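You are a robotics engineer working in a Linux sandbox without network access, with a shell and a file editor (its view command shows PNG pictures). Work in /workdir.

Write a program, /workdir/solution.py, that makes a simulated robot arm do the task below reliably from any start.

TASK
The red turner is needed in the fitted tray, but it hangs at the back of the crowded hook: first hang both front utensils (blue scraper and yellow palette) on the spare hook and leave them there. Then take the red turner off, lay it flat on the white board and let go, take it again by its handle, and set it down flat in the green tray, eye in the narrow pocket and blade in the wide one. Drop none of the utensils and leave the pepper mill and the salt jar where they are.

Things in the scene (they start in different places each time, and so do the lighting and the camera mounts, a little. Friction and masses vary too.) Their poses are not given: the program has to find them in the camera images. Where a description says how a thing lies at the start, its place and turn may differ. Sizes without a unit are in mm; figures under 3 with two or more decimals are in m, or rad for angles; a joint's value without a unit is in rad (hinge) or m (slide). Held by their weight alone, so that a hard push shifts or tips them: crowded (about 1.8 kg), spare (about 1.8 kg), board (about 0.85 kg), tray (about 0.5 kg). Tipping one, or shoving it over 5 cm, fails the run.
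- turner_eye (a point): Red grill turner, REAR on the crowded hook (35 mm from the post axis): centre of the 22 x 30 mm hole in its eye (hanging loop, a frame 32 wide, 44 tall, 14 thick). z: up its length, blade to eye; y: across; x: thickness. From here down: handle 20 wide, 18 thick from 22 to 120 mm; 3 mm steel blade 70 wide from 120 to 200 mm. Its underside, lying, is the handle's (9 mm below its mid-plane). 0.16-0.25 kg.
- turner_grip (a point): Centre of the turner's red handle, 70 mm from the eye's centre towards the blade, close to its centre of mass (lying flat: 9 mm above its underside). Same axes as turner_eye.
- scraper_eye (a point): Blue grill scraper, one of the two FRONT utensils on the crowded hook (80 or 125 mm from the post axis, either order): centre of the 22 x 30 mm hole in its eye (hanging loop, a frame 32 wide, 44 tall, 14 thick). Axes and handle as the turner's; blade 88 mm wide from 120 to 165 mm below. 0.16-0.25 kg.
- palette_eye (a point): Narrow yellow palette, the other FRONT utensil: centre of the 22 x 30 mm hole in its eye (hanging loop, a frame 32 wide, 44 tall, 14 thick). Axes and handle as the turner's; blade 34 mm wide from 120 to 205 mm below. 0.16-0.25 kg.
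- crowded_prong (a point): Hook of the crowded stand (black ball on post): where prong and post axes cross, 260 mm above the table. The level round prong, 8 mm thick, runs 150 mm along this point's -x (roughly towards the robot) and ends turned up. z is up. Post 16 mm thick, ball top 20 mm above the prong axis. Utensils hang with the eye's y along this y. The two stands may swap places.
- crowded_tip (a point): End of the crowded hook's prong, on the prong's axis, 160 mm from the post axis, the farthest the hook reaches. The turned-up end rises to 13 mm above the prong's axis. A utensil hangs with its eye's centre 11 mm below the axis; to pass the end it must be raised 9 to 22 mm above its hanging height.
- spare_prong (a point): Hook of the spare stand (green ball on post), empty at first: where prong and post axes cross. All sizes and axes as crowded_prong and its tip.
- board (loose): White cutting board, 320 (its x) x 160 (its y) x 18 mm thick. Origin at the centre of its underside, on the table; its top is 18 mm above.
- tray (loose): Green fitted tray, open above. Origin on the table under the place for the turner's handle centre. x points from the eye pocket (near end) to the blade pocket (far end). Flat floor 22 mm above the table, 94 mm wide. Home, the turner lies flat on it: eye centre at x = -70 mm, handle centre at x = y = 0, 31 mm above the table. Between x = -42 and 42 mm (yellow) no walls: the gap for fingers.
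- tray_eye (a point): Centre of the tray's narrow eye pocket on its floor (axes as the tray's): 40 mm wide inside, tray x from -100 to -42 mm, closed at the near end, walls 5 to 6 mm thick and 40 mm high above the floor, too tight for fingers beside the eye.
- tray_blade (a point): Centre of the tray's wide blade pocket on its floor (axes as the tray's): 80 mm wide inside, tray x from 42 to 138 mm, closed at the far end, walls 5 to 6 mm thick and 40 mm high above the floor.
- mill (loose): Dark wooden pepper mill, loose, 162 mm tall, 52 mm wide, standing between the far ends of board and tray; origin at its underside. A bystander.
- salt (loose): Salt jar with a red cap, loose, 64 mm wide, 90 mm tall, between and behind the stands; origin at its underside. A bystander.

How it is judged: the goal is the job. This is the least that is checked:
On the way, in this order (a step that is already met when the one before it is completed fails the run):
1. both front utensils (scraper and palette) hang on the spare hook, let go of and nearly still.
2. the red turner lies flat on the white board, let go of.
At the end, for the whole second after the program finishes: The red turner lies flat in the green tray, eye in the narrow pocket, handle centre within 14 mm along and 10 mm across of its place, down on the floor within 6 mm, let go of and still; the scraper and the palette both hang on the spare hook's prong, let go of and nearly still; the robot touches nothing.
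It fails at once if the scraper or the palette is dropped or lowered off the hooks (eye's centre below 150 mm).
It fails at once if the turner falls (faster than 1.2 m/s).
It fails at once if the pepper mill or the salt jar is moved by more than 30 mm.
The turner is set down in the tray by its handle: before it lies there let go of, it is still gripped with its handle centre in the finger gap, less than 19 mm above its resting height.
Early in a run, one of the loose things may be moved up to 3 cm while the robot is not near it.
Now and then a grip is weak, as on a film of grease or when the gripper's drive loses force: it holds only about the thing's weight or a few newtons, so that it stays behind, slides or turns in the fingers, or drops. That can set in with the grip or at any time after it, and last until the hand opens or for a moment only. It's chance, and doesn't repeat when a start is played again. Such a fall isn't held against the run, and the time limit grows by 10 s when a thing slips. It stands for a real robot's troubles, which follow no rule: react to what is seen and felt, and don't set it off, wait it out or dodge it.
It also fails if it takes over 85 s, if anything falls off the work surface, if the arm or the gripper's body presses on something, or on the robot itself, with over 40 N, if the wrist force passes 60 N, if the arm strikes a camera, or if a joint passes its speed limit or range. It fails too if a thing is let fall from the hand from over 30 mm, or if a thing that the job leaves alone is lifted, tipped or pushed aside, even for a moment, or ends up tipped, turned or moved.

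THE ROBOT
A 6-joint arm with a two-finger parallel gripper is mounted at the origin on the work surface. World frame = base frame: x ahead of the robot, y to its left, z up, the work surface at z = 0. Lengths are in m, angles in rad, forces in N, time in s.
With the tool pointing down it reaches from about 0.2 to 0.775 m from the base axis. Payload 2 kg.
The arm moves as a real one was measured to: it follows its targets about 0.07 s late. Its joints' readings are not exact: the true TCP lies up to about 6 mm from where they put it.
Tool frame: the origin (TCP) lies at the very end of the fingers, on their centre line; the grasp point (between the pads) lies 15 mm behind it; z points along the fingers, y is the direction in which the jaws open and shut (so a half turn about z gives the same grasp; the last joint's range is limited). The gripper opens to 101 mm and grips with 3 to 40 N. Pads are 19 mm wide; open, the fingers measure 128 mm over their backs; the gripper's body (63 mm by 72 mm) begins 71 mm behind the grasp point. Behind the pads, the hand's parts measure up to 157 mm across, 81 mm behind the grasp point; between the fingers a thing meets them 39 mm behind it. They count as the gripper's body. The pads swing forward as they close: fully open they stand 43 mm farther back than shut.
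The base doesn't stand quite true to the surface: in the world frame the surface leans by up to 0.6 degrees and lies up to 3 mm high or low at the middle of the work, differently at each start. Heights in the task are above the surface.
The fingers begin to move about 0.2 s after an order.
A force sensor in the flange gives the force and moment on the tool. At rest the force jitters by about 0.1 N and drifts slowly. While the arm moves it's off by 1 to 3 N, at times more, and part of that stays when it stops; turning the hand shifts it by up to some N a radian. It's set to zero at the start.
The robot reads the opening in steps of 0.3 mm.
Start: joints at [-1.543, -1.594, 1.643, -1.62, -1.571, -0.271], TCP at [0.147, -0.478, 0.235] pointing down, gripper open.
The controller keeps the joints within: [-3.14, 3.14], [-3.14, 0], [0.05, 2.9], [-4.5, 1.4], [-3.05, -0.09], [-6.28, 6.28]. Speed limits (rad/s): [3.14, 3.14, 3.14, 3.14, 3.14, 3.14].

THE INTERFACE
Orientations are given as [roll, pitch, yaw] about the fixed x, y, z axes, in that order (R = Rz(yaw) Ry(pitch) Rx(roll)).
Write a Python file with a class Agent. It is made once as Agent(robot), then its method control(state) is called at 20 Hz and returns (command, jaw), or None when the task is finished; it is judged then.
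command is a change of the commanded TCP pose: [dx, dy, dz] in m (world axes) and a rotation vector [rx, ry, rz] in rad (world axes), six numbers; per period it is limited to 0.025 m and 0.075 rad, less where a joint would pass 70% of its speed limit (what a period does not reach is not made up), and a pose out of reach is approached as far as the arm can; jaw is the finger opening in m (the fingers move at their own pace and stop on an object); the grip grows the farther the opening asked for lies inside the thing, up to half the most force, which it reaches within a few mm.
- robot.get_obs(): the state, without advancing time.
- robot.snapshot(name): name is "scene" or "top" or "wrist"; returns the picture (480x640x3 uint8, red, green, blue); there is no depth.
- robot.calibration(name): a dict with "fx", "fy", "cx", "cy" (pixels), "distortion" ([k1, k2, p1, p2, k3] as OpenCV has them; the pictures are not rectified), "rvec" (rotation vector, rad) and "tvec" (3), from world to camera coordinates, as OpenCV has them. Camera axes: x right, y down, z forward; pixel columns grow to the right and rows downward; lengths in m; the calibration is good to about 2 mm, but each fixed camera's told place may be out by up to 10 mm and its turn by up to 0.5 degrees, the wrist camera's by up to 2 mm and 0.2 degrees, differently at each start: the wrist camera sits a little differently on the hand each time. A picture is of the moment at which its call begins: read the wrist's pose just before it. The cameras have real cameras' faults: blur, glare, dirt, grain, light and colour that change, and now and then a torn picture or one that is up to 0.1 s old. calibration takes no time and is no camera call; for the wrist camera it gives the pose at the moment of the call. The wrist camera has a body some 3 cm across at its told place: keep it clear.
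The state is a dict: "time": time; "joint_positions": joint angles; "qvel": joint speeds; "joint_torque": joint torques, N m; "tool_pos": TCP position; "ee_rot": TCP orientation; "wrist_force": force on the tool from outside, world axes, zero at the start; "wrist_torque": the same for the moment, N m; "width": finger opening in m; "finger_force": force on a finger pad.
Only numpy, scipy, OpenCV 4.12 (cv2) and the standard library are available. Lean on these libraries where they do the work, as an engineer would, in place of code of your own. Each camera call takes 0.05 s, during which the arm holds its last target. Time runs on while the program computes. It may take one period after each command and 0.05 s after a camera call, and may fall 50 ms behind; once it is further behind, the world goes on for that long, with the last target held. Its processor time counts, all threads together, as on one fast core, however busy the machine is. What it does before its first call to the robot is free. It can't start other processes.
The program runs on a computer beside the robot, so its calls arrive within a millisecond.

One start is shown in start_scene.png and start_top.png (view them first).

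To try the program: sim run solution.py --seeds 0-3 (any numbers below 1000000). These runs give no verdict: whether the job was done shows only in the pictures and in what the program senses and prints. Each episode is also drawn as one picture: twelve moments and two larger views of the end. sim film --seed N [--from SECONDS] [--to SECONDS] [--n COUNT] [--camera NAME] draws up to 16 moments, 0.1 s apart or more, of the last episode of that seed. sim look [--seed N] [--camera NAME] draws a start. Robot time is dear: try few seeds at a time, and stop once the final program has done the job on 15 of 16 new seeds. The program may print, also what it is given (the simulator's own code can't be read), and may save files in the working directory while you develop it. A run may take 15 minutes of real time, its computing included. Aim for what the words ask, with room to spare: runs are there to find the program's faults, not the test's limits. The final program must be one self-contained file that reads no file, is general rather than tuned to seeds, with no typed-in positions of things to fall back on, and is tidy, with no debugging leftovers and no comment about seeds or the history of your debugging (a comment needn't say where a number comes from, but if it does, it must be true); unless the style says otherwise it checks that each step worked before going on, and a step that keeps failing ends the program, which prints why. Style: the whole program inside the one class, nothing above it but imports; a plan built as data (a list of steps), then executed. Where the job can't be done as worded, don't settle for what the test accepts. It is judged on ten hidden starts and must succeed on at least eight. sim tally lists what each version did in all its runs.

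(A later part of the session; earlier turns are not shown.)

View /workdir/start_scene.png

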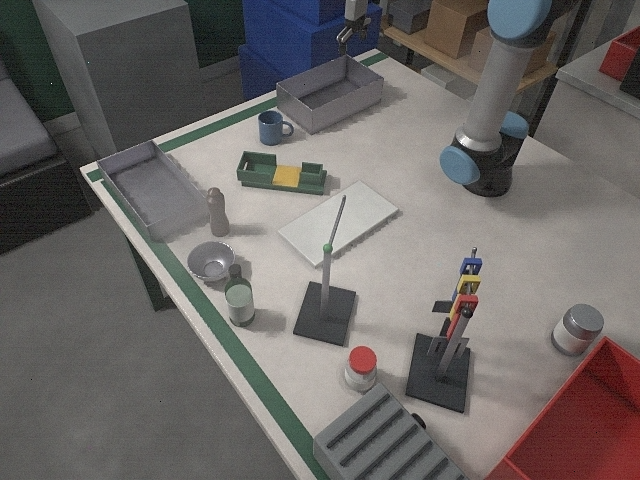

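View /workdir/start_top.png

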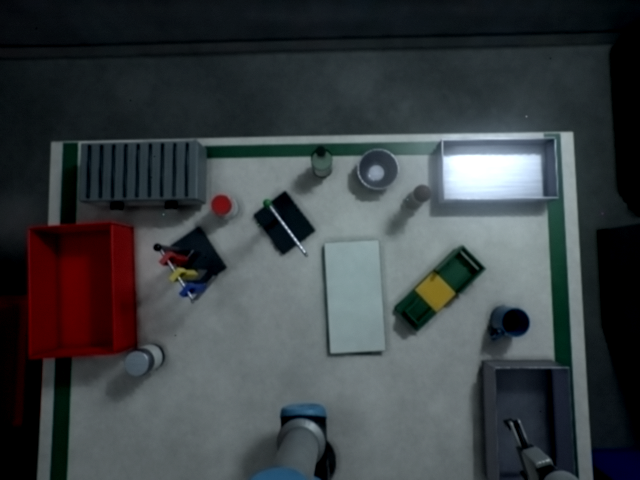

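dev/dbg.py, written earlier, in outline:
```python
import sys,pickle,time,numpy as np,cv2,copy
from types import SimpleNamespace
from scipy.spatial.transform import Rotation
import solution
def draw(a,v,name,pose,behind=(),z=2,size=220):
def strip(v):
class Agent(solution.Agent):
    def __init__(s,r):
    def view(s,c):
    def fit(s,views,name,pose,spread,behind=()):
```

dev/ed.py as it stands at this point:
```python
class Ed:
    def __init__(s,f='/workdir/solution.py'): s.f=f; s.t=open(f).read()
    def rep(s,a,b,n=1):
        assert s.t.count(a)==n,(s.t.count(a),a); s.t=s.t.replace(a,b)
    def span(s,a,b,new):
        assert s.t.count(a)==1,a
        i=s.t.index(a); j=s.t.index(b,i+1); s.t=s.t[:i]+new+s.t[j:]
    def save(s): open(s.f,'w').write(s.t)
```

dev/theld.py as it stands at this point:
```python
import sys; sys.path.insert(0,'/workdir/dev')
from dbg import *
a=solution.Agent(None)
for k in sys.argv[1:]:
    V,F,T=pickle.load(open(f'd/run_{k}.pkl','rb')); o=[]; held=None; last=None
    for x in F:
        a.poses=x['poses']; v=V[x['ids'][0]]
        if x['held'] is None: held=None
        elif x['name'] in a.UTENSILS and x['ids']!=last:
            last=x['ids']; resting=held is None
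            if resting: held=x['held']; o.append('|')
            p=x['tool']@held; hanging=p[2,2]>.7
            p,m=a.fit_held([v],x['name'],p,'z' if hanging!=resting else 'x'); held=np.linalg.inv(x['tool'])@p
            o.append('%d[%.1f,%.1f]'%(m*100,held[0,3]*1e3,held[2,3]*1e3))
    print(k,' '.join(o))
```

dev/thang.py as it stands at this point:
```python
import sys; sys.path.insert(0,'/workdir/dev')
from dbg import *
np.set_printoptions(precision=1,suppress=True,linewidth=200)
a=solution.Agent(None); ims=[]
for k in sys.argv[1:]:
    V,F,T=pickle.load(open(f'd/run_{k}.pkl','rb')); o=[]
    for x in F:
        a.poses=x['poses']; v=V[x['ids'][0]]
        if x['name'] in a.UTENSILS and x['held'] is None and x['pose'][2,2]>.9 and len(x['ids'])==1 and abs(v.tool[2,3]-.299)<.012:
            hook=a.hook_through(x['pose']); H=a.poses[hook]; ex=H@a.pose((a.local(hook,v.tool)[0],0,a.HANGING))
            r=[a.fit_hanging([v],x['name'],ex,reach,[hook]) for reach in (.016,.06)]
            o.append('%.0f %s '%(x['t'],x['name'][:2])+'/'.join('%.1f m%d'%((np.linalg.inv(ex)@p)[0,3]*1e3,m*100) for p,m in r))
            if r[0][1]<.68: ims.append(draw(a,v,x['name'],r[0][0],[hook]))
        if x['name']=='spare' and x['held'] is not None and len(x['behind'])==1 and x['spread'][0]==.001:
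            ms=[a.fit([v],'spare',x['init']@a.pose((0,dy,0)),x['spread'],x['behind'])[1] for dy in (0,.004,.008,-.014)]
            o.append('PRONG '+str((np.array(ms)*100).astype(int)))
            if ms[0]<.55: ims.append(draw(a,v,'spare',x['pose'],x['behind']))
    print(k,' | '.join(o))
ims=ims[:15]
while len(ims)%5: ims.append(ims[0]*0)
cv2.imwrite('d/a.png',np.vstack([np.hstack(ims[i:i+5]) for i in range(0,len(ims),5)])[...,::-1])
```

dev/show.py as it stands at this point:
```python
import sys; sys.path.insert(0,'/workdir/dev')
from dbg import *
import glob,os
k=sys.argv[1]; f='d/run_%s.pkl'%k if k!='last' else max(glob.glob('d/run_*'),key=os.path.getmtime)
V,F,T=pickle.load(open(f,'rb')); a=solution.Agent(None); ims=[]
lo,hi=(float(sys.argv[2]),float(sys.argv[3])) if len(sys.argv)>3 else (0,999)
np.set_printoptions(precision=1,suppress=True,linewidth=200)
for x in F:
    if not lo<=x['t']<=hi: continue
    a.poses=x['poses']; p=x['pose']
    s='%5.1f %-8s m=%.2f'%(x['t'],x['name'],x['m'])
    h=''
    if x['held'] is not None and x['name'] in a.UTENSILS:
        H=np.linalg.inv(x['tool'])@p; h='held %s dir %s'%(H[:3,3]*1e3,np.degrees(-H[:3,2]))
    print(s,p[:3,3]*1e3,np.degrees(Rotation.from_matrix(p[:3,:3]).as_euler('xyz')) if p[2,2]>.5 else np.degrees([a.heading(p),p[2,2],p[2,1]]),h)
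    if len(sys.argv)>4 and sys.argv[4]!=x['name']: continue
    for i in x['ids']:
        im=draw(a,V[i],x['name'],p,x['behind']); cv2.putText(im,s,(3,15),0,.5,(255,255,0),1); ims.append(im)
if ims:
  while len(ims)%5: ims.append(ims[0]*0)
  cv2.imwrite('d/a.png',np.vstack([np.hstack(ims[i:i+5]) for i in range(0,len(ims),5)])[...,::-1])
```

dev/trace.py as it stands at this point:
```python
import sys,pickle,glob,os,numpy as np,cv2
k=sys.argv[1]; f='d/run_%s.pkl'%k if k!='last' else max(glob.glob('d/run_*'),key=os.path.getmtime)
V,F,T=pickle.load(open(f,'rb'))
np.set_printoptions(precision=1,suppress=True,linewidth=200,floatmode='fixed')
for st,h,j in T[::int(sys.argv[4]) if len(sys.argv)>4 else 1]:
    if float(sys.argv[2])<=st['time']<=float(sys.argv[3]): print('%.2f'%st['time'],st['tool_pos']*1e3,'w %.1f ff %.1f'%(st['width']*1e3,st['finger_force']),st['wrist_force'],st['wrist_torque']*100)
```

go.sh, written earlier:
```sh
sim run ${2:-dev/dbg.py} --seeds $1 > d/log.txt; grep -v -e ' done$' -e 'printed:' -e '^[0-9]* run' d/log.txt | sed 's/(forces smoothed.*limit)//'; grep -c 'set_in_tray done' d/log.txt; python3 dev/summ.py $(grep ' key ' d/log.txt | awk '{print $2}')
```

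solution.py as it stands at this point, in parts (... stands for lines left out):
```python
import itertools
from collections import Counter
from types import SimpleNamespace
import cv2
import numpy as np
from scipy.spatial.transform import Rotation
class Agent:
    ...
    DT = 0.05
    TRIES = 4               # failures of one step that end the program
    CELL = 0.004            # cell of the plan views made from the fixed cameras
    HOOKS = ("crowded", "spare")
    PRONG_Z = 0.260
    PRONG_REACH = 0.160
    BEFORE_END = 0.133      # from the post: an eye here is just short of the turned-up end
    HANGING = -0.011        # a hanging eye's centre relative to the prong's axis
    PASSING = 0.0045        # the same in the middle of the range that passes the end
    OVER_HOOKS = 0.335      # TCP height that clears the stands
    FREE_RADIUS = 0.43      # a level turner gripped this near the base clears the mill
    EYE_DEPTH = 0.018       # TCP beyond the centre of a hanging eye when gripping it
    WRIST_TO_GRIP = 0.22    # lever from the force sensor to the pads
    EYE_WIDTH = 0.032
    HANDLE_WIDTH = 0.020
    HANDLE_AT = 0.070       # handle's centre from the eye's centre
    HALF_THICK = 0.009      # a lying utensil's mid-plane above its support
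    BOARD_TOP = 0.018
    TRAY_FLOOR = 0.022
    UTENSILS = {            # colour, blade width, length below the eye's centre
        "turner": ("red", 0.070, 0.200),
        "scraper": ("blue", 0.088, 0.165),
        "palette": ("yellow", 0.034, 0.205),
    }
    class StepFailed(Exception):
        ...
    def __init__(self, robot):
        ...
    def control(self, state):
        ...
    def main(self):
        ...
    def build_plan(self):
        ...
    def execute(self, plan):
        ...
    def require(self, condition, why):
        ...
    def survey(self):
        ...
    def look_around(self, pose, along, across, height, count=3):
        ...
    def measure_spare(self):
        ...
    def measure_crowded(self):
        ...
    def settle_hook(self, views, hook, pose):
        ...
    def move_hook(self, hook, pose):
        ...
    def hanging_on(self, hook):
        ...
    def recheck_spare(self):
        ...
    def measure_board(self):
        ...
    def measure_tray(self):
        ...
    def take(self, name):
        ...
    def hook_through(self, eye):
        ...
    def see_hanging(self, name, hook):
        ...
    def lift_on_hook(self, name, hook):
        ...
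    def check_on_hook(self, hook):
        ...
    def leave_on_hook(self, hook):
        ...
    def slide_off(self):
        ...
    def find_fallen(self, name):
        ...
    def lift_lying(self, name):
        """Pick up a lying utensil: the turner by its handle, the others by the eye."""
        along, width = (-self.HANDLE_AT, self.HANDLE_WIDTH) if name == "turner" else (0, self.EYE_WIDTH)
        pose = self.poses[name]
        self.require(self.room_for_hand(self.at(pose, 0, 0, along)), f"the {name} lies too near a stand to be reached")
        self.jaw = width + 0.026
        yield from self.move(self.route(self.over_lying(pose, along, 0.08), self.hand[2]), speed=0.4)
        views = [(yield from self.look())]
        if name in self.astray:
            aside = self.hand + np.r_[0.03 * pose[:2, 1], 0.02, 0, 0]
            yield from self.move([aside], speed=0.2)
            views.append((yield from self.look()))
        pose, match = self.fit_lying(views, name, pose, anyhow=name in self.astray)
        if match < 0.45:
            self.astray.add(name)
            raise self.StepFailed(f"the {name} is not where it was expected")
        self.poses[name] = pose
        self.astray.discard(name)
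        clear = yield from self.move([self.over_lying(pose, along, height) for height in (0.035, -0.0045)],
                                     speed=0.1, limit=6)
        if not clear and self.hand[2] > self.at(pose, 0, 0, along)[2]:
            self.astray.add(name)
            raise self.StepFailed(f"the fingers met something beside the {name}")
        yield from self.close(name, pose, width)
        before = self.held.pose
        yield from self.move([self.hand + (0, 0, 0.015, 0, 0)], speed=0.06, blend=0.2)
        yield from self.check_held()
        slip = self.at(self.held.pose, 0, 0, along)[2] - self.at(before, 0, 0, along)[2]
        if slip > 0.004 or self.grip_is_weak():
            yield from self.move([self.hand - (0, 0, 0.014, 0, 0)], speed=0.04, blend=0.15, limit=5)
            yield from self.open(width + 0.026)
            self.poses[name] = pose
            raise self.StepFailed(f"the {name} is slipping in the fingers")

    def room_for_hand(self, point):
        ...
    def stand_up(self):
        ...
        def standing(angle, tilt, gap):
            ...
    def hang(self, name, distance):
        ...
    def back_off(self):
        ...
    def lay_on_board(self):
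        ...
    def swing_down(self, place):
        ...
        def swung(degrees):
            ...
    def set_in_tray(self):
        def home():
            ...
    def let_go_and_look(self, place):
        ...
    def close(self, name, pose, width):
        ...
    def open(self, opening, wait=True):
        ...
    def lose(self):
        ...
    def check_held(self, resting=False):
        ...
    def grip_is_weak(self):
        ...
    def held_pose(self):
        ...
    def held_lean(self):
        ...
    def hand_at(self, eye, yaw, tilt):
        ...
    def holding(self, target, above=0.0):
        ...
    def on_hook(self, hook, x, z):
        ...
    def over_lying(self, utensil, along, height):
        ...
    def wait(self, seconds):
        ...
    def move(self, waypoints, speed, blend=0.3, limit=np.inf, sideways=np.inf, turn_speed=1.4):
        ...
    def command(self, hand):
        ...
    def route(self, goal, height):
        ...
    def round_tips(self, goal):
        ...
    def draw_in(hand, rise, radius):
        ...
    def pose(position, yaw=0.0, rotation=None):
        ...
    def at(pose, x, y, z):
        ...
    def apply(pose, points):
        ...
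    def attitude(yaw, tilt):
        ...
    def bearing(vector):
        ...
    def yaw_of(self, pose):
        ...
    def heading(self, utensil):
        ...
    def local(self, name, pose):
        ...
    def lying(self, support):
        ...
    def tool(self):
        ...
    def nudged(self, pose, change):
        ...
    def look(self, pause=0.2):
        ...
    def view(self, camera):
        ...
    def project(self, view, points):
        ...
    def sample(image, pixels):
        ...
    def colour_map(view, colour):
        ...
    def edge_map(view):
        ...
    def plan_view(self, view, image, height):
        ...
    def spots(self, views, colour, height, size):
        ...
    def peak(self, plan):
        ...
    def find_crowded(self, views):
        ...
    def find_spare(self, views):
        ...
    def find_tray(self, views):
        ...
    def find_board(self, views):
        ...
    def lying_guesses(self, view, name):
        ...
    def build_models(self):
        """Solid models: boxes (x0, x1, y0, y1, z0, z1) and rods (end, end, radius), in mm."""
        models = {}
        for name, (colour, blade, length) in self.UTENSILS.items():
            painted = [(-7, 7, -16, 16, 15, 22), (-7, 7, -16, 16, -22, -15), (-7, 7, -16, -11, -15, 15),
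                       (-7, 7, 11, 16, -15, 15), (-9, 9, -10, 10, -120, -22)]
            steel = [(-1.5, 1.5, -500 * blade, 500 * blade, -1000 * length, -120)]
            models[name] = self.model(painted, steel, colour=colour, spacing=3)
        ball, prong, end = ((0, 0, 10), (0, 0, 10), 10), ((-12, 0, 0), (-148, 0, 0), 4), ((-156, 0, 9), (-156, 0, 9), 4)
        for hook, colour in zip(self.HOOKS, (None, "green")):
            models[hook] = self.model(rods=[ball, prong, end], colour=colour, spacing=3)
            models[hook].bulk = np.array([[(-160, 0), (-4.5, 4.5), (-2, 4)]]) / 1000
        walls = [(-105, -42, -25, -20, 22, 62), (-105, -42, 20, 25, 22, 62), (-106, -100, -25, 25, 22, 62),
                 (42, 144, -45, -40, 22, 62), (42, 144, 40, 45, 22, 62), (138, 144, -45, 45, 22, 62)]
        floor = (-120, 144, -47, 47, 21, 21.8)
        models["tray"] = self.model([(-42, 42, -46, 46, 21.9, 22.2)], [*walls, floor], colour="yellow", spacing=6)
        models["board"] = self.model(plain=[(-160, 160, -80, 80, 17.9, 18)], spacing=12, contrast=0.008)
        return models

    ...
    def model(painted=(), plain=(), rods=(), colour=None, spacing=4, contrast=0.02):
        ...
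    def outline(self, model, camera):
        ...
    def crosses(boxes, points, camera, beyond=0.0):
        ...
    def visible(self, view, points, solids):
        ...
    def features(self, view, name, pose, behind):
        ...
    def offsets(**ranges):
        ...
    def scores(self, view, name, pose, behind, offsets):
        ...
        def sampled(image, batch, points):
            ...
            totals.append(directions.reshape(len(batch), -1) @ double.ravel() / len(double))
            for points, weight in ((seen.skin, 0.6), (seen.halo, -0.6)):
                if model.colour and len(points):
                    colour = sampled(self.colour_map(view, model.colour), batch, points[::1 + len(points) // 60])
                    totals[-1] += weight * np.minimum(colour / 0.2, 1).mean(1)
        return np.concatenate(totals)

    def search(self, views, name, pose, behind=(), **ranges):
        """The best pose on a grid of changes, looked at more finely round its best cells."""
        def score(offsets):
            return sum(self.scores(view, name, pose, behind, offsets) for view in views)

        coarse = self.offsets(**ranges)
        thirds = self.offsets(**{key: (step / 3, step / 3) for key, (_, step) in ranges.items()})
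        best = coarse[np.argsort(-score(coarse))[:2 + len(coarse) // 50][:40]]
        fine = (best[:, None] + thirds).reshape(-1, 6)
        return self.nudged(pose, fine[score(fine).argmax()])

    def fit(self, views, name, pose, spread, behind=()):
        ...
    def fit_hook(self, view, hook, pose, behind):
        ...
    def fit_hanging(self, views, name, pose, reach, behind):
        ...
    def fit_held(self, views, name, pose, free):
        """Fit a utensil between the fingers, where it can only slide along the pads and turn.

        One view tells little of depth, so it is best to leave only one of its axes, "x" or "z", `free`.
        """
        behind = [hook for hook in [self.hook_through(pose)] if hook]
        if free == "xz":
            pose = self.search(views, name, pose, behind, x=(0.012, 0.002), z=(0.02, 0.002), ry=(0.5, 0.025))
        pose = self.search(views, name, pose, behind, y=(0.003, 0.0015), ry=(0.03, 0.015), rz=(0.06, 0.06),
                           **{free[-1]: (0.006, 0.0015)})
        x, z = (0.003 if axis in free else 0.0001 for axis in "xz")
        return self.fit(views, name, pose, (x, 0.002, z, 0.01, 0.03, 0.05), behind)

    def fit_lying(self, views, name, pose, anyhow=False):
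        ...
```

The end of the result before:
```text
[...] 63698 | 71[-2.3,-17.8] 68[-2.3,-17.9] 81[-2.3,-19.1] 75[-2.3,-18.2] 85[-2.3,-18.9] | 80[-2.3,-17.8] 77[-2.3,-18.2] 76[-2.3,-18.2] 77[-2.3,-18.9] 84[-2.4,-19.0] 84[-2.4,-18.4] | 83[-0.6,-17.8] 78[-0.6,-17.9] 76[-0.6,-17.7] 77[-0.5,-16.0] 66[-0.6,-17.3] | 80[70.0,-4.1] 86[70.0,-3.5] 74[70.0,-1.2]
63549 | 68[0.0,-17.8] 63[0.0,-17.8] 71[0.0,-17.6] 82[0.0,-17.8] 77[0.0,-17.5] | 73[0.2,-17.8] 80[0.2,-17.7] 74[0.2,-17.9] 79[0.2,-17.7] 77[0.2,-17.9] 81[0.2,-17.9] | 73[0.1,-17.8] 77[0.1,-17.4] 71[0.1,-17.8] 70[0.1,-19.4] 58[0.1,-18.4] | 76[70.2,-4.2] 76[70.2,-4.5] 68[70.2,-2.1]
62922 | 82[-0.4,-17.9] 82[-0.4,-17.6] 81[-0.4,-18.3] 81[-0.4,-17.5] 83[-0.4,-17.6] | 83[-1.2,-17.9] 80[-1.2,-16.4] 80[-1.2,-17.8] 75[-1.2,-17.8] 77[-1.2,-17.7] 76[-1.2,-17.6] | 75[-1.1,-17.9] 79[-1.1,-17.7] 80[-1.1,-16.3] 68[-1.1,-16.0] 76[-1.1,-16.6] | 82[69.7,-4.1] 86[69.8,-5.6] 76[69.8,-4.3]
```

```bash
cd /workdir; python3 - <<'E'
import sys; sys.path.insert(0,'/workdir/dev')
from dbg import *
a=solution.Agent(None)
V,F,T=pickle.load(open('d/run_64150.pkl','rb'))
ims=[]
for x in F:
    if 10<x['t']<11.5 or 14<x['t']<15.5:
        v=V[x['ids'][0]]; a.poses=x['poses']
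        im=cv2.resize(np.clip(v.image[160:380,260:400]*1.5,0,255).astype(np.uint8),None,fx=3.5,fy=3.5,interpolation=cv2.INTER_CUBIC)
        ims.append(im)
        p=x['tool']@x['held']
        if x['t']<10.5:
            off=a.offsets(x=(.006,.001),ry=(.03,.01)); s=a.scores(v,'scraper',p,['crowded'],off).reshape(13,7); print(s.round(2))
            f=a.features(v,'scraper',p,['crowded'])
            for q in f.pixels[f.edges]: cv2.circle(im,(int((q[0]-259.5)*3.5),int((q[1]-159.5)*3.5)),1,(255,0,255),-1)
cv2.imwrite('d/a.png',np.hstack(ims)[...,::-1])
E
```

View /workdir/d/a.png

```text
[[0.4  0.34 0.29 0.26 0.24 0.2  0.18]
 [0.51 0.42 0.38 0.33 0.3  0.26 0.2 ]
 [0.56 0.51 0.41 0.38 0.33 0.31 0.27]
 [0.53 0.6  0.51 0.44 0.41 0.39 0.37]
 [0.48 0.59 0.64 0.52 0.48 0.45 0.44]
 [0.47 0.54 0.66 0.65 0.53 0.49 0.47]
 [0.45 0.5  0.6  0.71 0.63 0.52 0.48]
 [0.41 0.45 0.51 0.62 0.68 0.58 0.48]
 [0.38 0.39 0.44 0.52 0.64 0.66 0.56]
 [0.37 0.38 0.4  0.47 0.57 0.69 0.68]
 [0.34 0.38 0.39 0.43 0.51 0.63 0.69]
 [0.3  0.34 0.35 0.33 0.36 0.45 0.55]
 [0.21 0.22 0.25 0.24 0.24 0.3  0.41]]
```

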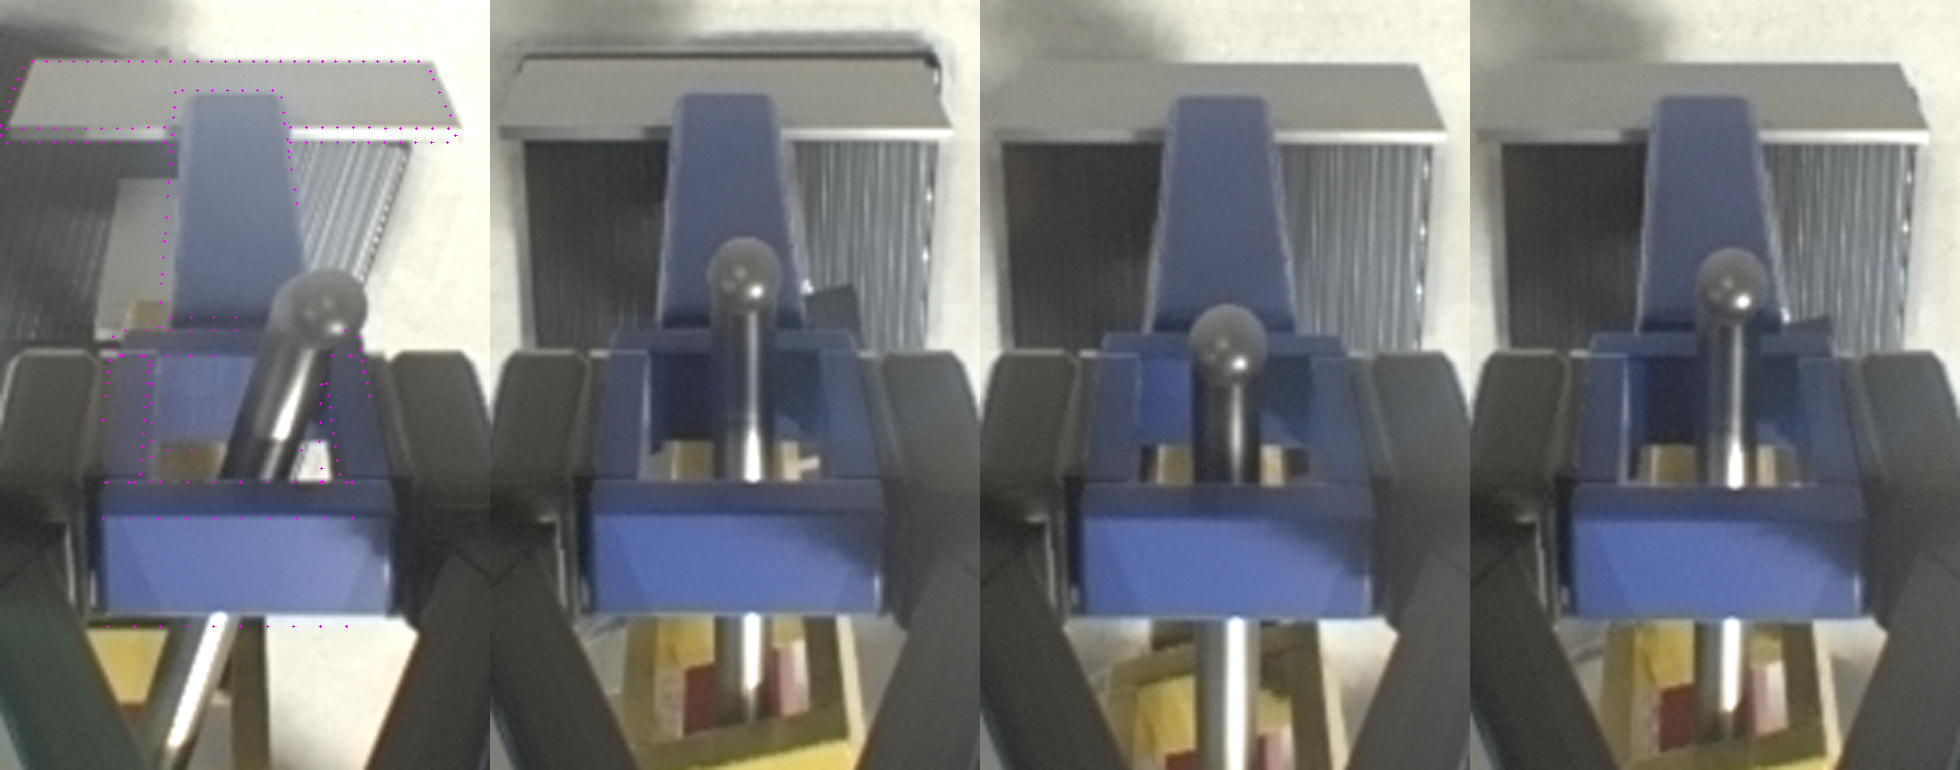

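```bash
cd /workdir; python3 - <<'E'
import sys; sys.path.insert(0,'/workdir/dev')
from dbg import *
a=solution.Agent(None)
D=[]
for k in ('64150','63698','63549','62922'):
    V,F,T=pickle.load(open(f'd/run_{k}.pkl','rb'))
    D+=[(V[x['ids'][0]],x) for x in F if x['name'] in a.UTENSILS and x['m']>.66][::2]
for th,top,hole,w,hw in [(7,22,15,16,10),(6.5,22,15,16,10),(6,22,15,16,10),(5.5,22,15,16,10),(6,21.5,15,16,10),(6,21,15,16,10),(6,22,15,15.5,10),(6,22,15,16,9.5),(6.5,21.5,15,15.5,9.5)]:
    for name,(colour,blade,length) in a.UTENSILS.items():
        painted=[(-th,th,-w,w,hole,top),(-th,th,-w,w,-22,-15),(-th,th,-w,-11,-15,hole),(-th,th,11,w,-15,hole),(-9,9,-hw,hw,-120,-22)]
        a.models[name]=a.model(painted,[(-1.5,1.5,-500*blade,500*blade,-1000*length,-120)],colour=colour,spacing=3)
    r={0:[],1:[]}
    for v,x in D:
        a.poses=x['poses']; p,m=a.fit([v],x['name'],x['pose'],(.002,.002,.002,.01,.02,.03),x['behind']); r[int(p[2,2]>.5)].append(m)
    print(th,top,hole,w,hw,np.mean(r[1]).round(3),np.mean(r[0]).round(3))
E
```

```text
7 22 15 16 10 0.778 0.799
6.5 22 15 16 10 0.806 0.808
6 22 15 16 10 0.77 0.794
5.5 22 15 16 10 0.719 0.802
6 21.5 15 16 10 0.761 0.804
6 21 15 16 10 0.751 0.784
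6 22 15 15.5 10 0.763 0.753
6 22 15 16 9.5 0.784 0.826
6.5 21.5 15 15.5 9.5 0.8 0.785
```

```bash
cd /workdir; python3 - <<'E'
import sys; sys.path.insert(0,'dev')
from ed import Ed
e=Ed()
e.rep('''            painted = [(-7, 7, -16, 16, 15, 22), (-7, 7, -16, 16, -22, -15), (-7, 7, -16, -11, -15, 15),
                       (-7, 7, 11, 16, -15, 15), (-9, 9, -10, 10, -120, -22)]
''','''            # Eye and handle look about 1 mm slimmer than their nominal sizes.
            painted = [(-6.5, 6.5, -16, 16, 15, 22), (-6.5, 6.5, -16, 16, -22, -15), (-6.5, 6.5, -16, -11, -15, 15),
                       (-6.5, 6.5, 11, 16, -15, 15), (-9, 9, -9.6, 9.6, -120, -22)]
''')
e.span('    def search(','        coarse = self','''    def search(self, views, name, pose, behind=(), pull=0.0, **ranges):
        """The best pose on a grid of changes, looked at more finely round its best cells.

        `pull` is the score that a change of a whole half range must gain to be preferred.
        """
        reach = np.maximum(self.offsets(**{key: (half, half) for key, (half, _) in ranges.items()})[-1], 1e-9)

        def score(offsets):
            match = sum(self.scores(view, name, pose, behind, offsets) for view in views)
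            return match - pull * ((offsets / reach) ** 2).sum(1)

''')
e.rep('behind, y=(0.003, 0.0015), ry=(0.03, 0.015), rz=(0.06, 0.06),','behind, pull=0.05, y=(0.003, 0.0015), ry=(0.03, 0.015), rz=(0.09, 0.045),')
e.save()
E
python3 dev/theld.py 64150 63698 63549 62922;  python3 dev/thang.py 64150 63698 63549 62922 | sed 's/PRONG[^|]*| //g'
cat > dev/drop.py <<'E'
import sys; sys.path.insert(0,'/workdir/dev')
import dbg, numpy as np, json
CFG=json.load(open('/workdir/dev/drop.json'))
class Agent(dbg.Agent):
    """Development only: lets go of a utensil once, to exercise the recovery."""
    until=None
    def control(s,st):
        out=super().control(st)
        if out is None: return None
        which,cond=CFG.get(s.key,CFG['*'])
        if s.until is None and s.held and s.held.name==(s.order+['turner'])[which]:
            e=s.held_pose()
            c,p,t=(s.local(n,e) for n in ('crowded','spare','tray')); h=s.held.width<.025
            if eval(cond): s.until=st['time']+.2; print('INJECT',round(st['time'],1),e[:3,3].round(3))
        if s.until and st['time']<s.until and s.held: return out[0],s.held.width+.004
        return out
E
echo '{"*":[0,"c[0]<-0.2"],"62773":[2,"h and t[2]>0.075"]}' > dev/drop.json; bash dev/go.sh 9,11 dev/drop.py
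```

```text
64150 | 81[0.7,-17.8] 77[0.7,-17.7] | 71[0.1,-17.8] 75[0.1,-17.9] 72[0.1,-17.9] 81[0.1,-17.7] 80[0.1,-18.0] 76[0.1,-17.5] | 84[1.2,-17.8] 80[1.2,-17.8] 78[1.2,-17.7] 83[1.2,-17.7] 80[1.2,-17.9] 79[1.2,-17.6] | 79[0.6,-17.8] 83[0.6,-17.9] 78[0.6,-17.5] 79[0.6,-17.5] 80[0.6,-16.7] | 78[69.1,-4.3] 83[69.2,-4.9] 73[69.2,-6.5]
63698 | 74[-2.1,-17.8] 69[-2.1,-17.9] 90[-2.1,-18.4] 79[-2.1,-17.7] 88[-2.1,-18.3] | 82[-2.2,-17.8] 83[-2.2,-17.9] 75[-2.2,-17.8] 83[-2.2,-18.3] 88[-2.2,-18.2] 91[-2.2,-18.2] | 84[-0.1,-17.8] 84[-0.1,-18.0] 85[-0.0,-17.6] 82[-0.1,-18.0] 73[-0.1,-17.3] | 83[70.0,-4.1] 89[70.0,-3.8] 76[70.0,-4.5]
63549 | 73[-0.1,-17.8] 63[-0.1,-17.8] 77[-0.1,-18.3] 81[-0.1,-17.4] 80[-0.1,-18.1] | 79[-0.2,-17.8] 78[-0.1,-17.8] 75[-0.1,-17.9] 86[-0.1,-18.0] 86[-0.1,-18.2] 82[-0.1,-18.1] | 79[0.2,-17.8] 78[0.2,-18.1] 72[0.2,-17.9] 75[0.2,-18.4] 72[0.2,-17.8] | 80[70.2,-4.2] 81[70.2,-4.7] 73[70.1,-3.2]
62922 | 86[-0.2,-17.9] 89[-0.2,-17.9] 88[-0.2,-17.9] 87[-0.2,-18.0] 89[-0.2,-17.7] | 85[-0.6,-17.9] 90[-0.6,-17.8] 87[-0.6,-17.8] 85[-0.6,-17.9] 83[-0.6,-18.0] 82[-0.6,-17.7] | 85[-0.5,-17.9] 82[-0.5,-17.7] 83[-0.5,-17.0] 82[-0.5,-17.1] 78[-0.5,-17.8] | 81[69.7,-4.1] 85[69.8,-6.3] 77[69.8,-5.0]
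64150 9 sc 3.1 m69/3.1 m69 | 13 sc -5.2 m74/-5.2 m74 | 25 sc -0.2 m75/-0.2 m75 | 26 pa 0.4 m78/0.4 m78 | 38 pa -0.0 m75/-0.0 m75 | 39 tu 0.3 m76/0.3 m76
63698 11 sc 2.3 m76/2.3 m76 | 23 sc -0.4 m86/-0.4 m86 | 25 pa 1.2 m79/1.2 m79 | 37 pa -0.1 m88/-0.1 m88 | 38 tu -0.3 m80/-0.3 m80
63549 11 sc -2.8 m70/-2.8 m70 | 23 sc -1.3 m83/-1.3 m83 | 24 pa 1.6 m76/1.6 m76 | 36 pa 0.4 m88/0.4 m88 | 37 tu -3.5 m82/-3.5 m82
62922 9 pa -0.4 m80/-0.4 m80 | 20 pa -1.3 m83/-1.3 m83 | 22 sc -2.9 m78/-2.9 m78 | 34 sc -0.9 m90/-0.9 m90 | 35 tu -1.1 m83/-1.1 m83
seed 9: ran (33.02 s, 1.12 s of it while the program computed)
  peaks : {'wrist_N': 54.92, 'joint_speed': 0.6}
    key 64916
    INJECT 12.8 [0.502 0.055 0.261]
     13.8 s  hang scraper 0.06 failed: the scraper is no longer in the hand
     21.9 s  take scraper failed: the fingers did not close on the scraper
     25.1 s  take scraper failed: the fingers did not close on the scraper
     28.4 s  take scraper failed: the fingers did not close on the scraper
     31.7 s  take scraper failed: the fingers did not close on the scraper
    giving up after 4 tries: the fingers did not close on the scraper
seed 11: ran (78.35 s, 1.4 s of it while the program computed)
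  peaks : {'wrist_N': 22.14, 'joint_speed': 0.54}
    key 62773
    INJECT 54.7 [ 0.386 -0.168  0.072]
     55.7 s  set_in_tray failed: the turner is no longer in the hand
     63.7 s  take turner failed: the turner is no longer in the hand
seed 9 drawn, picture: /workdir/pics/film_33_9.png
seed 11 drawn, picture: /workdir/pics/film_33_11.png
1
64916 sp65(z257) sp80 sp64 sp68 cr63(z257) cr72 cr66 cr45 sc78 sc79[-18] sc72[-18] sc71 sc31 sc26 sc21 sc29 sc25 sc70(z4) sc61 sc59 sc56
62773 sp82(z252) sp88 sp94 sp77 cr69(z253) cr71 cr75 cr75 sc78 sc76[-18] sc75[-18] sc80[-18] sp90 sc86[-17] sc84[-18] sp92 sc90 pa79 pa85[-18] pa89[-18] pa81[-18] pa86[-18] sp80 pa86[-18] pa80[-18] sp87 pa75 tu83(z242) tu85[-18] tu83[-18] tu78[-17] tu81[-18] bo90 tu84[-17] tu84(z19) tr68(z-5) tu79(z18) tu89[-4] tu86[-5] tu33(z25) tu82(z24) tu81(z20) tu86[-4] tu36(z19) tu79(z23) tu82(z18) tu86[-3] tu92[-4] tu82[-4] tr57 tu74(z25)
Traceback (most recent call last):
  File "/workdir/dev/thang.py", line 21, in <module>
    cv2.imwrite('d/a.png',np.vstack([np.hstack(ims[i:i+5]) for i in range(0,len(ims),5)])[...,::-1])
                          ~~~~~~~~~^^^^^^^^^^^^^^^^^^^^^^^^^^^^^^^^^^^^^^^^^^^^^^^^^^^^^^
ValueError: need at least one array to concatenate
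```

```bash
cd /workdir; python3 dev/show.py 64916 14 26 | cut -c1-130; cp d/a.png d/b.png; python3 dev/trace.py 64916 20.3 22 2; python3 dev/show.py 62773 55 70 | cut -c1-130; python3 dev/trace.py 62773 60.5 64 3; sim film --seed 9 --from 12.5 --to 22.5 --n 12 --camera scene
```

View /workdir/d/b.png

View /workdir/pics/film_33_9.png

```text
 15.1 scraper  m=0.72 [413.  -88.5  34.8] [95.8 -6.4 -3.6] 
 15.1 scraper  m=0.32 [403.2   4.1  15.5] [-78.7  -5.    0.6] 
 15.1 scraper  m=0.26 [518.6 418.3  27.2] [-149.1    1.9    0.2] 
 15.1 scraper  m=0.22 [437.5 360.7  31.3] [36.3  1.2  0.4] 
 15.1 scraper  m=0.29 [554.7 549.5  18.6] [-144.    -1.5   -0.7] 
 15.1 scraper  m=0.25 [482.4 529.6 -20.6] [28.5  9.  -0.7] 
 18.6 scraper  m=0.70 [413.3 -93.7   4.3] [94.8 -0.7 -1.6] 
 22.6 scraper  m=0.61 [413.1 -93.6   4.9] [95.3 -0.7 -1.6] 
 25.8 scraper  m=0.60 [413.3 -94.3   5.4] [94.5 -0.8 -1.6] 
20.32 [413.3 -93.7  18.0] w 58.1 ff 0.0 [-0.3 -0.6 -0.2] [-1.0  0.6 -0.3]
20.42 [413.2 -93.7   8.4] w 58.1 ff 0.0 [-0.9 -0.0  0.1] [-0.6  1.3  0.7]
20.52 [414.7 -94.6   3.3] w 58.4 ff 28.5 [-13.7   1.5  56.7] [111.5 221.8  19.5]
20.62 [415.8 -95.4   4.1] w 58.1 ff 4.2 [ 0.7 -3.2  8.2] [-68.3 -59.8  -4.6]
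20.72 [415.7 -95.3   4.2] w 58.1 ff 4.5 [ 1.5 -2.5  8.7] [-50.6 -82.8  -2.8]
20.82 [417.3 -95.3   5.0] w 53.6 ff 18.3 [10.2  6.4 37.0] [ 227.9 -466.2   33.4]
20.92 [419.8 -96.0   6.9] w 46.3 ff 23.7 [11.1  4.4 47.3] [ 179.3 -536.7   25.3]
21.02 [419.9 -96.1   7.2] w 45.6 ff 23.6 [11.4  4.0 46.6] [ 162.8 -542.9   24.6]
21.12 [419.9 -96.1   7.2] w 45.3 ff 23.6 [11.2  4.0 46.5] [ 162.4 -543.7   23.7]
21.22 [419.9 -96.1   7.2] w 45.3 ff 23.6 [11.3  3.8 46.5] [ 160.4 -543.4   23.4]
21.32 [419.9 -96.1   7.2] w 45.3 ff 23.6 [11.2  4.1 46.6] [ 161.6 -543.3   22.8]
21.42 [420.0 -96.1   7.2] w 45.3 ff 23.6 [11.2  4.0 46.4] [ 161.7 -544.4   25.2]
21.52 [420.0 -96.1   7.2] w 45.3 ff 23.6 [11.4  4.0 46.5] [ 161.7 -544.1   23.1]
21.62 [419.9 -96.1   7.2] w 45.3 ff 23.6 [11.3  3.9 46.4] [ 163.4 -544.0   24.5]
21.72 [419.9 -96.1   7.2] w 45.3 ff 23.6 [11.2  4.0 46.6] [ 160.1 -544.4   23.9]
21.82 [419.9 -96.1   7.2] w 45.3 ff 23.6 [11.3  4.0 46.5] [ 162.4 -545.2   24.3]
21.92 [415.9 -95.6   5.0] w 56.8 ff 0.6 [-1.7 -1.3  0.7] [-18.9  34.5  -1.9]
 57.9 turner   m=0.33 [ 422.3 -136.8   25.5] [165.9  14.3  -0.5] 
 57.9 turner   m=0.82 [ 328.8 -110.    23.8] [-19.2  -0.2   3.4] 
 60.4 turner   m=0.81 [ 329.2 -111.6   19.6] [-18.6  -0.2  -1.2] 
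 62.7 turner   m=0.86 [ 329.6 -110.5   19.5] [-18.8  -0.6  -1. ] held [70.2  1.2 -4. ] dir [-57.3  -0.2  -0.6]
 66.0 turner   m=0.37 [ 423.3 -138.3   19. ] [165.3  -1.2   1. ] 
 66.0 turner   m=0.80 [ 329.2 -108.    23.4] [-18.9   0.   -0.7] 
 68.4 turner   m=0.83 [ 329.8 -110.6   18.2] [-18.6  -0.9  -2.5] 
60.73 [ 404.7 -104.7  124.0] w 45.9 ff 0.0 [-2.0  3.8  0.1] [-2.4  0.7 -4.5]
60.88 [ 404.4 -106.2  120.8] w 45.9 ff 0.0 [-0.9  4.5  0.8] [ 1.7 -0.9 -4.4]
61.03 [ 402.8 -111.1  109.0] w 45.9 ff 0.0 [-1.0  4.2  1.0] [ 0.2  2.8 -5.6]
61.18 [ 400.9 -116.8   95.2] w 45.9 ff 0.0 [-1.3  3.8  1.2] [-1.8  0.9 -4.2]
61.33 [ 399.1 -122.6   81.5] w 45.9 ff 0.0 [-1.9  3.8  1.0] [-3.3  0.5 -6.3]
61.48 [ 397.3 -128.4   67.8] w 45.9 ff 0.0 [-0.9  5.2  1.8] [-2.2  2.4 -4.7]
61.63 [ 395.9 -132.9   53.8] w 45.9 ff 0.0 [-1.5  4.4  1.2] [-6.4  2.6 -6.7]
61.78 [ 395.6 -133.9   39.0] w 45.9 ff 0.0 [-3.3  4.3  1.4] [-2.2  1.5 -5.4]
61.93 [ 395.6 -133.8   24.3] w 45.9 ff 0.0 [-1.0  4.0  0.4] [-0.5  2.9 -3.8]
62.08 [ 395.5 -133.7   16.0] w 45.9 ff 0.0 [-2.0  4.1  1.0] [-2.2  3.2 -6.1]
62.23 [ 395.6 -133.8   15.3] w 45.9 ff 0.0 [-1.7  4.6  1.3] [-2.6  0.4 -3.9]
62.38 [ 395.6 -133.8   15.4] w 40.8 ff 0.0 [-1.7  4.6  1.1] [-3.1  1.1 -4.1]
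62.53 [ 395.6 -133.8   15.4] w 22.0 ff 1.8 [-2.2  4.5  3.4] [-62.5  33.8  -4.0]
62.68 [ 395.7 -134.0   15.6] w 19.1 ff 17.8 [-2.4  4.8  4.7] [ 2.0 26.9 -4.5]
62.98 [ 395.4 -133.8   17.0] w 19.8 ff 7.4 [-1.7  4.0 -0.9] [-12.9   3.5  -4.5]
63.13 [ 395.5 -133.8   25.1] w 19.5 ff 7.0 [-1.6  4.5 -1.1] [-3.4  1.7 -5.5]
63.28 [ 395.7 -133.9   30.3] w 8.0 ff 0.0 [-1.6  4.3  0.1] [-2.3  0.8 -4.4]
63.43 [ 395.6 -133.8   30.4] w 8.0 ff 0.0 [-1.7  4.6  0.1] [-2.2  0.3 -5.3]
63.58 [ 395.6 -133.8   30.4] w 25.8 ff 0.0 [-1.6  4.8  0.2] [-2.2  1.8 -4.5]
63.73 [ 395.6 -133.8   30.4] w 44.7 ff 0.0 [-1.5  4.7  0.1] [-1.9  1.0 -5.6]
63.88 [ 395.6 -133.8   30.4] w 45.9 ff 0.0 [-1.7  4.5  0.1] [-1.4  0.1 -5.6]
picture: /workdir/pics/part_4_9.png
```

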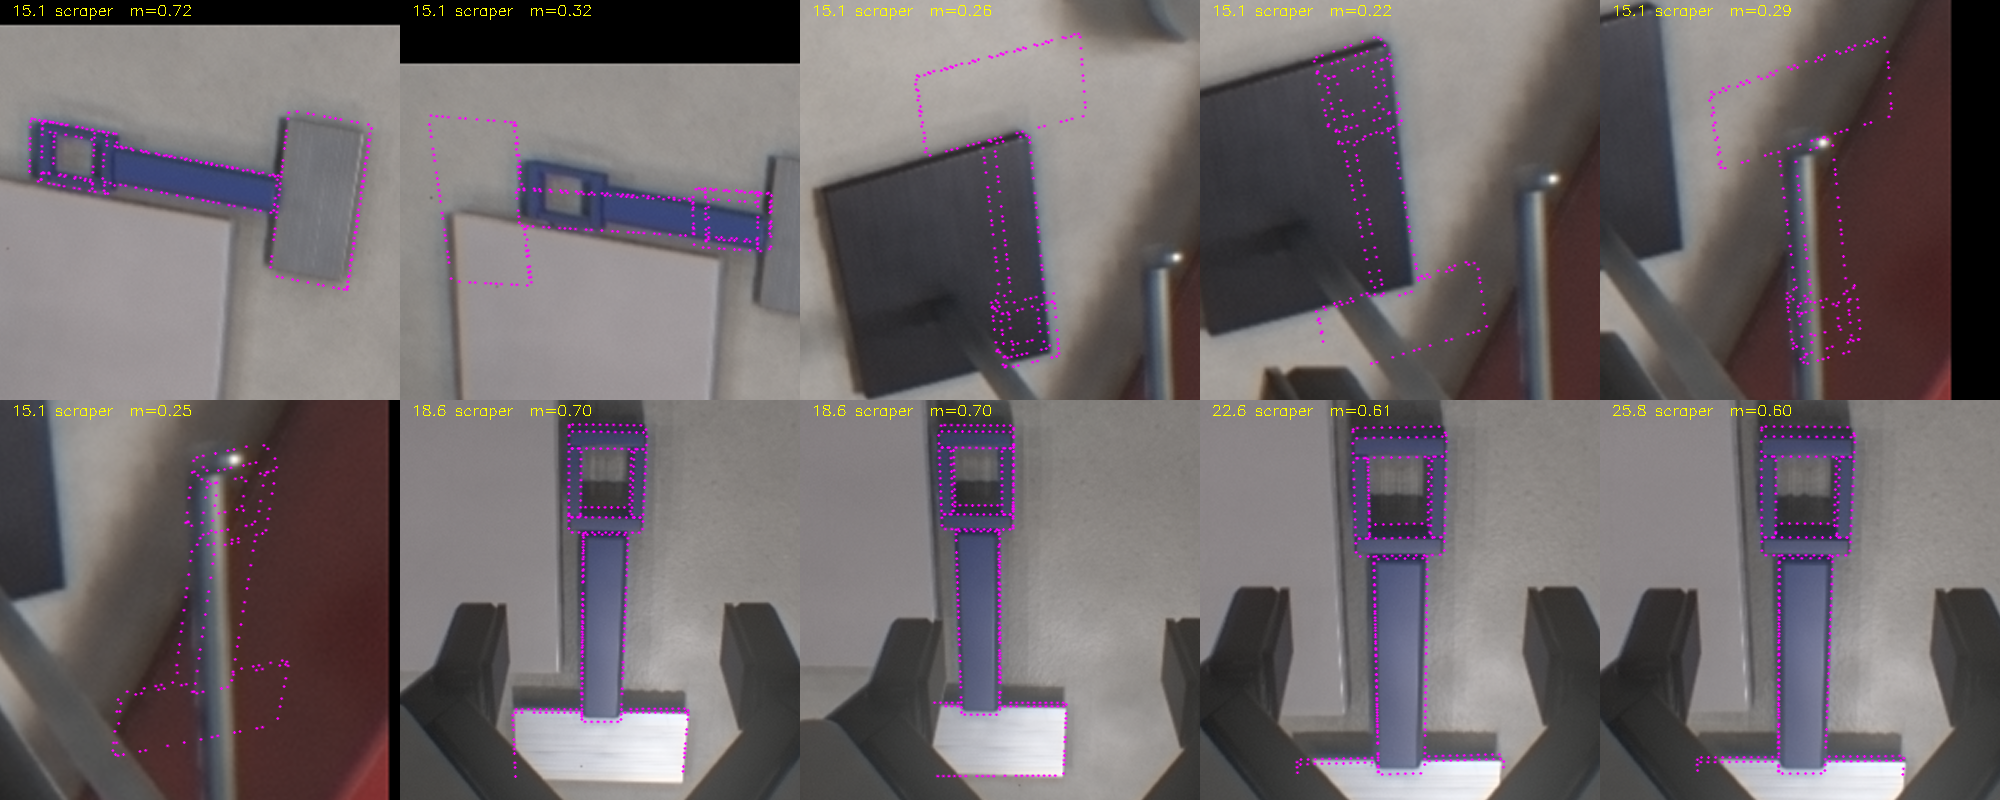

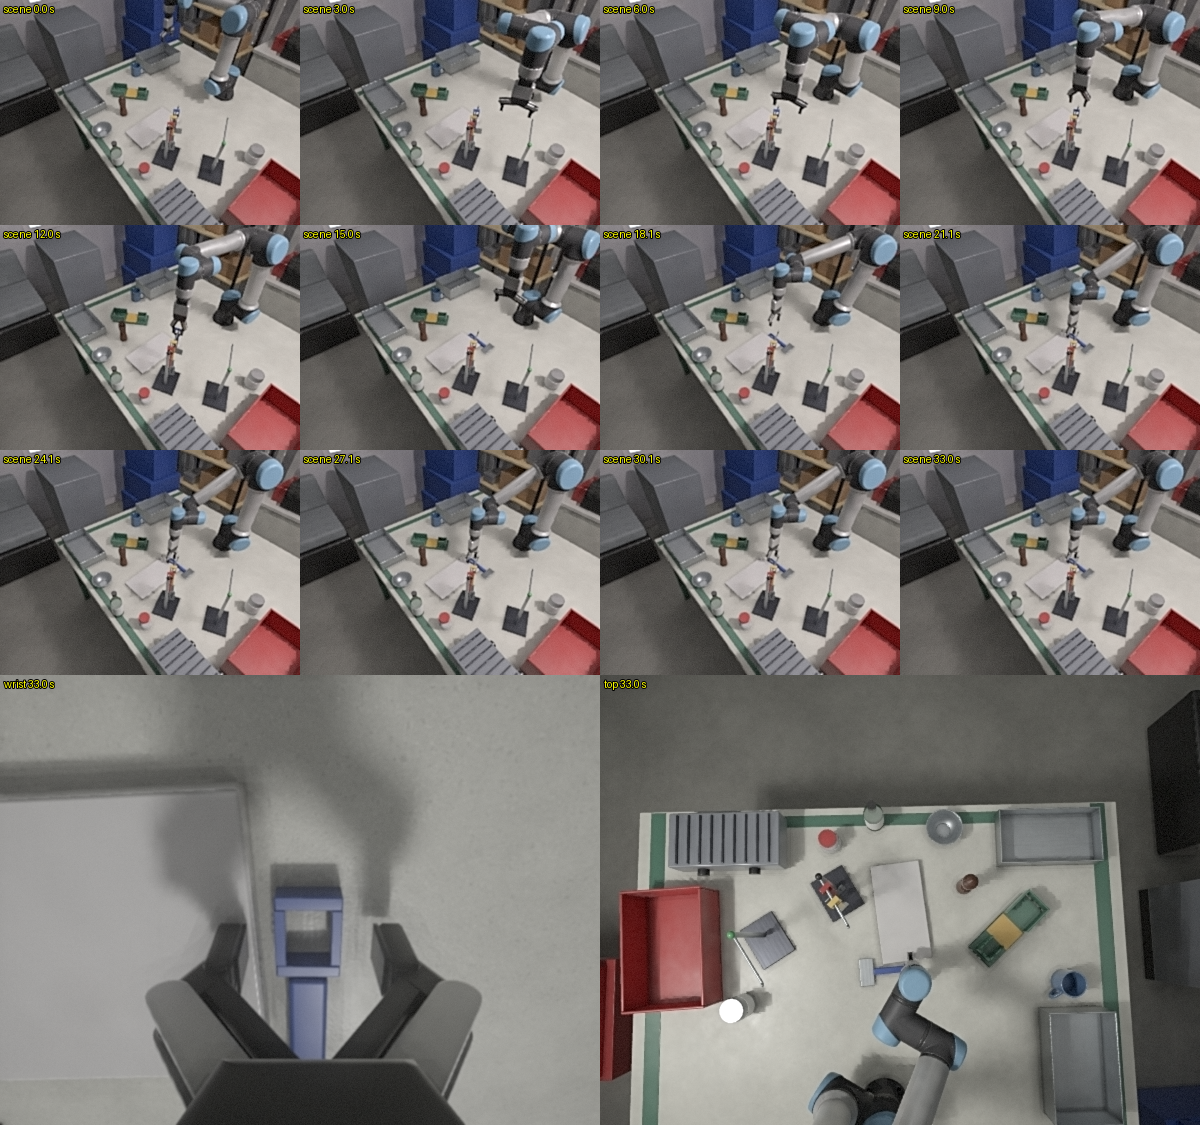

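```bash
cd /workdir; python3 - <<'E'
import sys; sys.path.insert(0,'dev')
from ed import Ed
e=Ed()
e.span('''        self.jaw = width + 0.026
        yield from self.move(self.route(self.over_lying''','        yield from self.close(name, pose, width)','''        fallen = name in self.astray
        self.jaw = width + 0.026
        hover = self.over_lying(pose, along, 0.08)
        views = []
        for spot in [hover + np.r_[0.03 * pose[:2, 1], 0.02, 0, 0], hover] if fallen else [hover]:
            yield from self.move(self.route(spot, self.hand[2]), speed=0.4)
            views.append((yield from self.look()))
        pose, match = self.fit_lying(views, name, pose, anyhow=fallen)
        self.astray.add(name)
        self.require(match > 0.45, f"the {name} is not where it was expected")
        self.poses[name] = pose
        clear = yield from self.move([self.over_lying(pose, along, 0.035 if fallen else 0.015)], speed=0.1, limit=6)
        if clear:
            clear = yield from self.move([self.over_lying(pose, along, -0.0045)], speed=0.025 if fallen else 0.05,
                                         blend=0.1, limit=4)
        if not clear:
            yield from self.move([self.hand + (0, 0, 0.03, 0, 0)], speed=0.1)
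            raise self.StepFailed(f"the fingers met something beside the {name}")
        self.astray.discard(name)
''')
e.save()
E
echo '{"*":[0,"c[0]<-0.18 and abs(c[1])>0.06"],"60519":[1,"c[0]<-0.18 and abs(c[1])>0.05"]}' > dev/drop.json; bash dev/go.sh 7,10 dev/drop.py
```

```text
seed 7: ran (78.48 s, 1.02 s of it while the program computed)
  peaks : {'wrist_N': 17.7, 'joint_speed': 0.63}
    key 63101
    INJECT 12.8 [0.383 0.163 0.297]
     13.7 s  hang palette 0.06 failed: the palette is no longer in the hand
seed 10: stopped at 31.30 s: the arm or the gripper's body pressed on something with over 40 N (gripper body on scraper_c0) (31.3 s, 0.72 s of it while the program computed)
  peaks : {'wrist_N': 41.68, 'joint_speed': 0.53}
    key 60519
    INJECT 26.9 [0.486 0.06  0.294]
     27.9 s  hang palette 0.108 failed: the palette is no longer in the hand
seed 7 drawn, picture: /workdir/pics/film_35_7.png
seed 10 drawn, picture: /workdir/pics/film_35_10.png
1
63101 sp79(z259) sp90 sp88 sp71 cr70(z260) cr74 cr74 cr72 pa66 pa73[-18] pa75[-18] pa61 pa38 pa75(z25) pa81[-4] pa77[-4] pa70[-5] bo100 pa39[-10] pa81[-1] pa83[-1] sp91 pa83[-1] pa73[-1] sp86 pa79 sc84 sc78[-18] sc85[-18] sc73[-18] sc83[-18] sp88 sc79[-18] sc78[-18] sp83 sc82 tu60(z250) tu81[-18] tu82[-18] tu81[-18] tu83[-18] bo100 tu77[-16] tu82(z22) tr58(z-6) tu74(z22) tu85[-4] tu90[-5] tu79[-6] tr61 tu73(z26)
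Traceback (most recent call last):
  File "/workdir/dev/summ.py", line 4, in <module>
    V,F,T=pickle.load(open(f'd/run_{k}.pkl','rb')); o=[]
                      ~~~~^^^^^^^^^^^^^^^^^^^^^^^
FileNotFoundError: [Errno 2] No such file or directory: 'd/run_60519.pkl'
```

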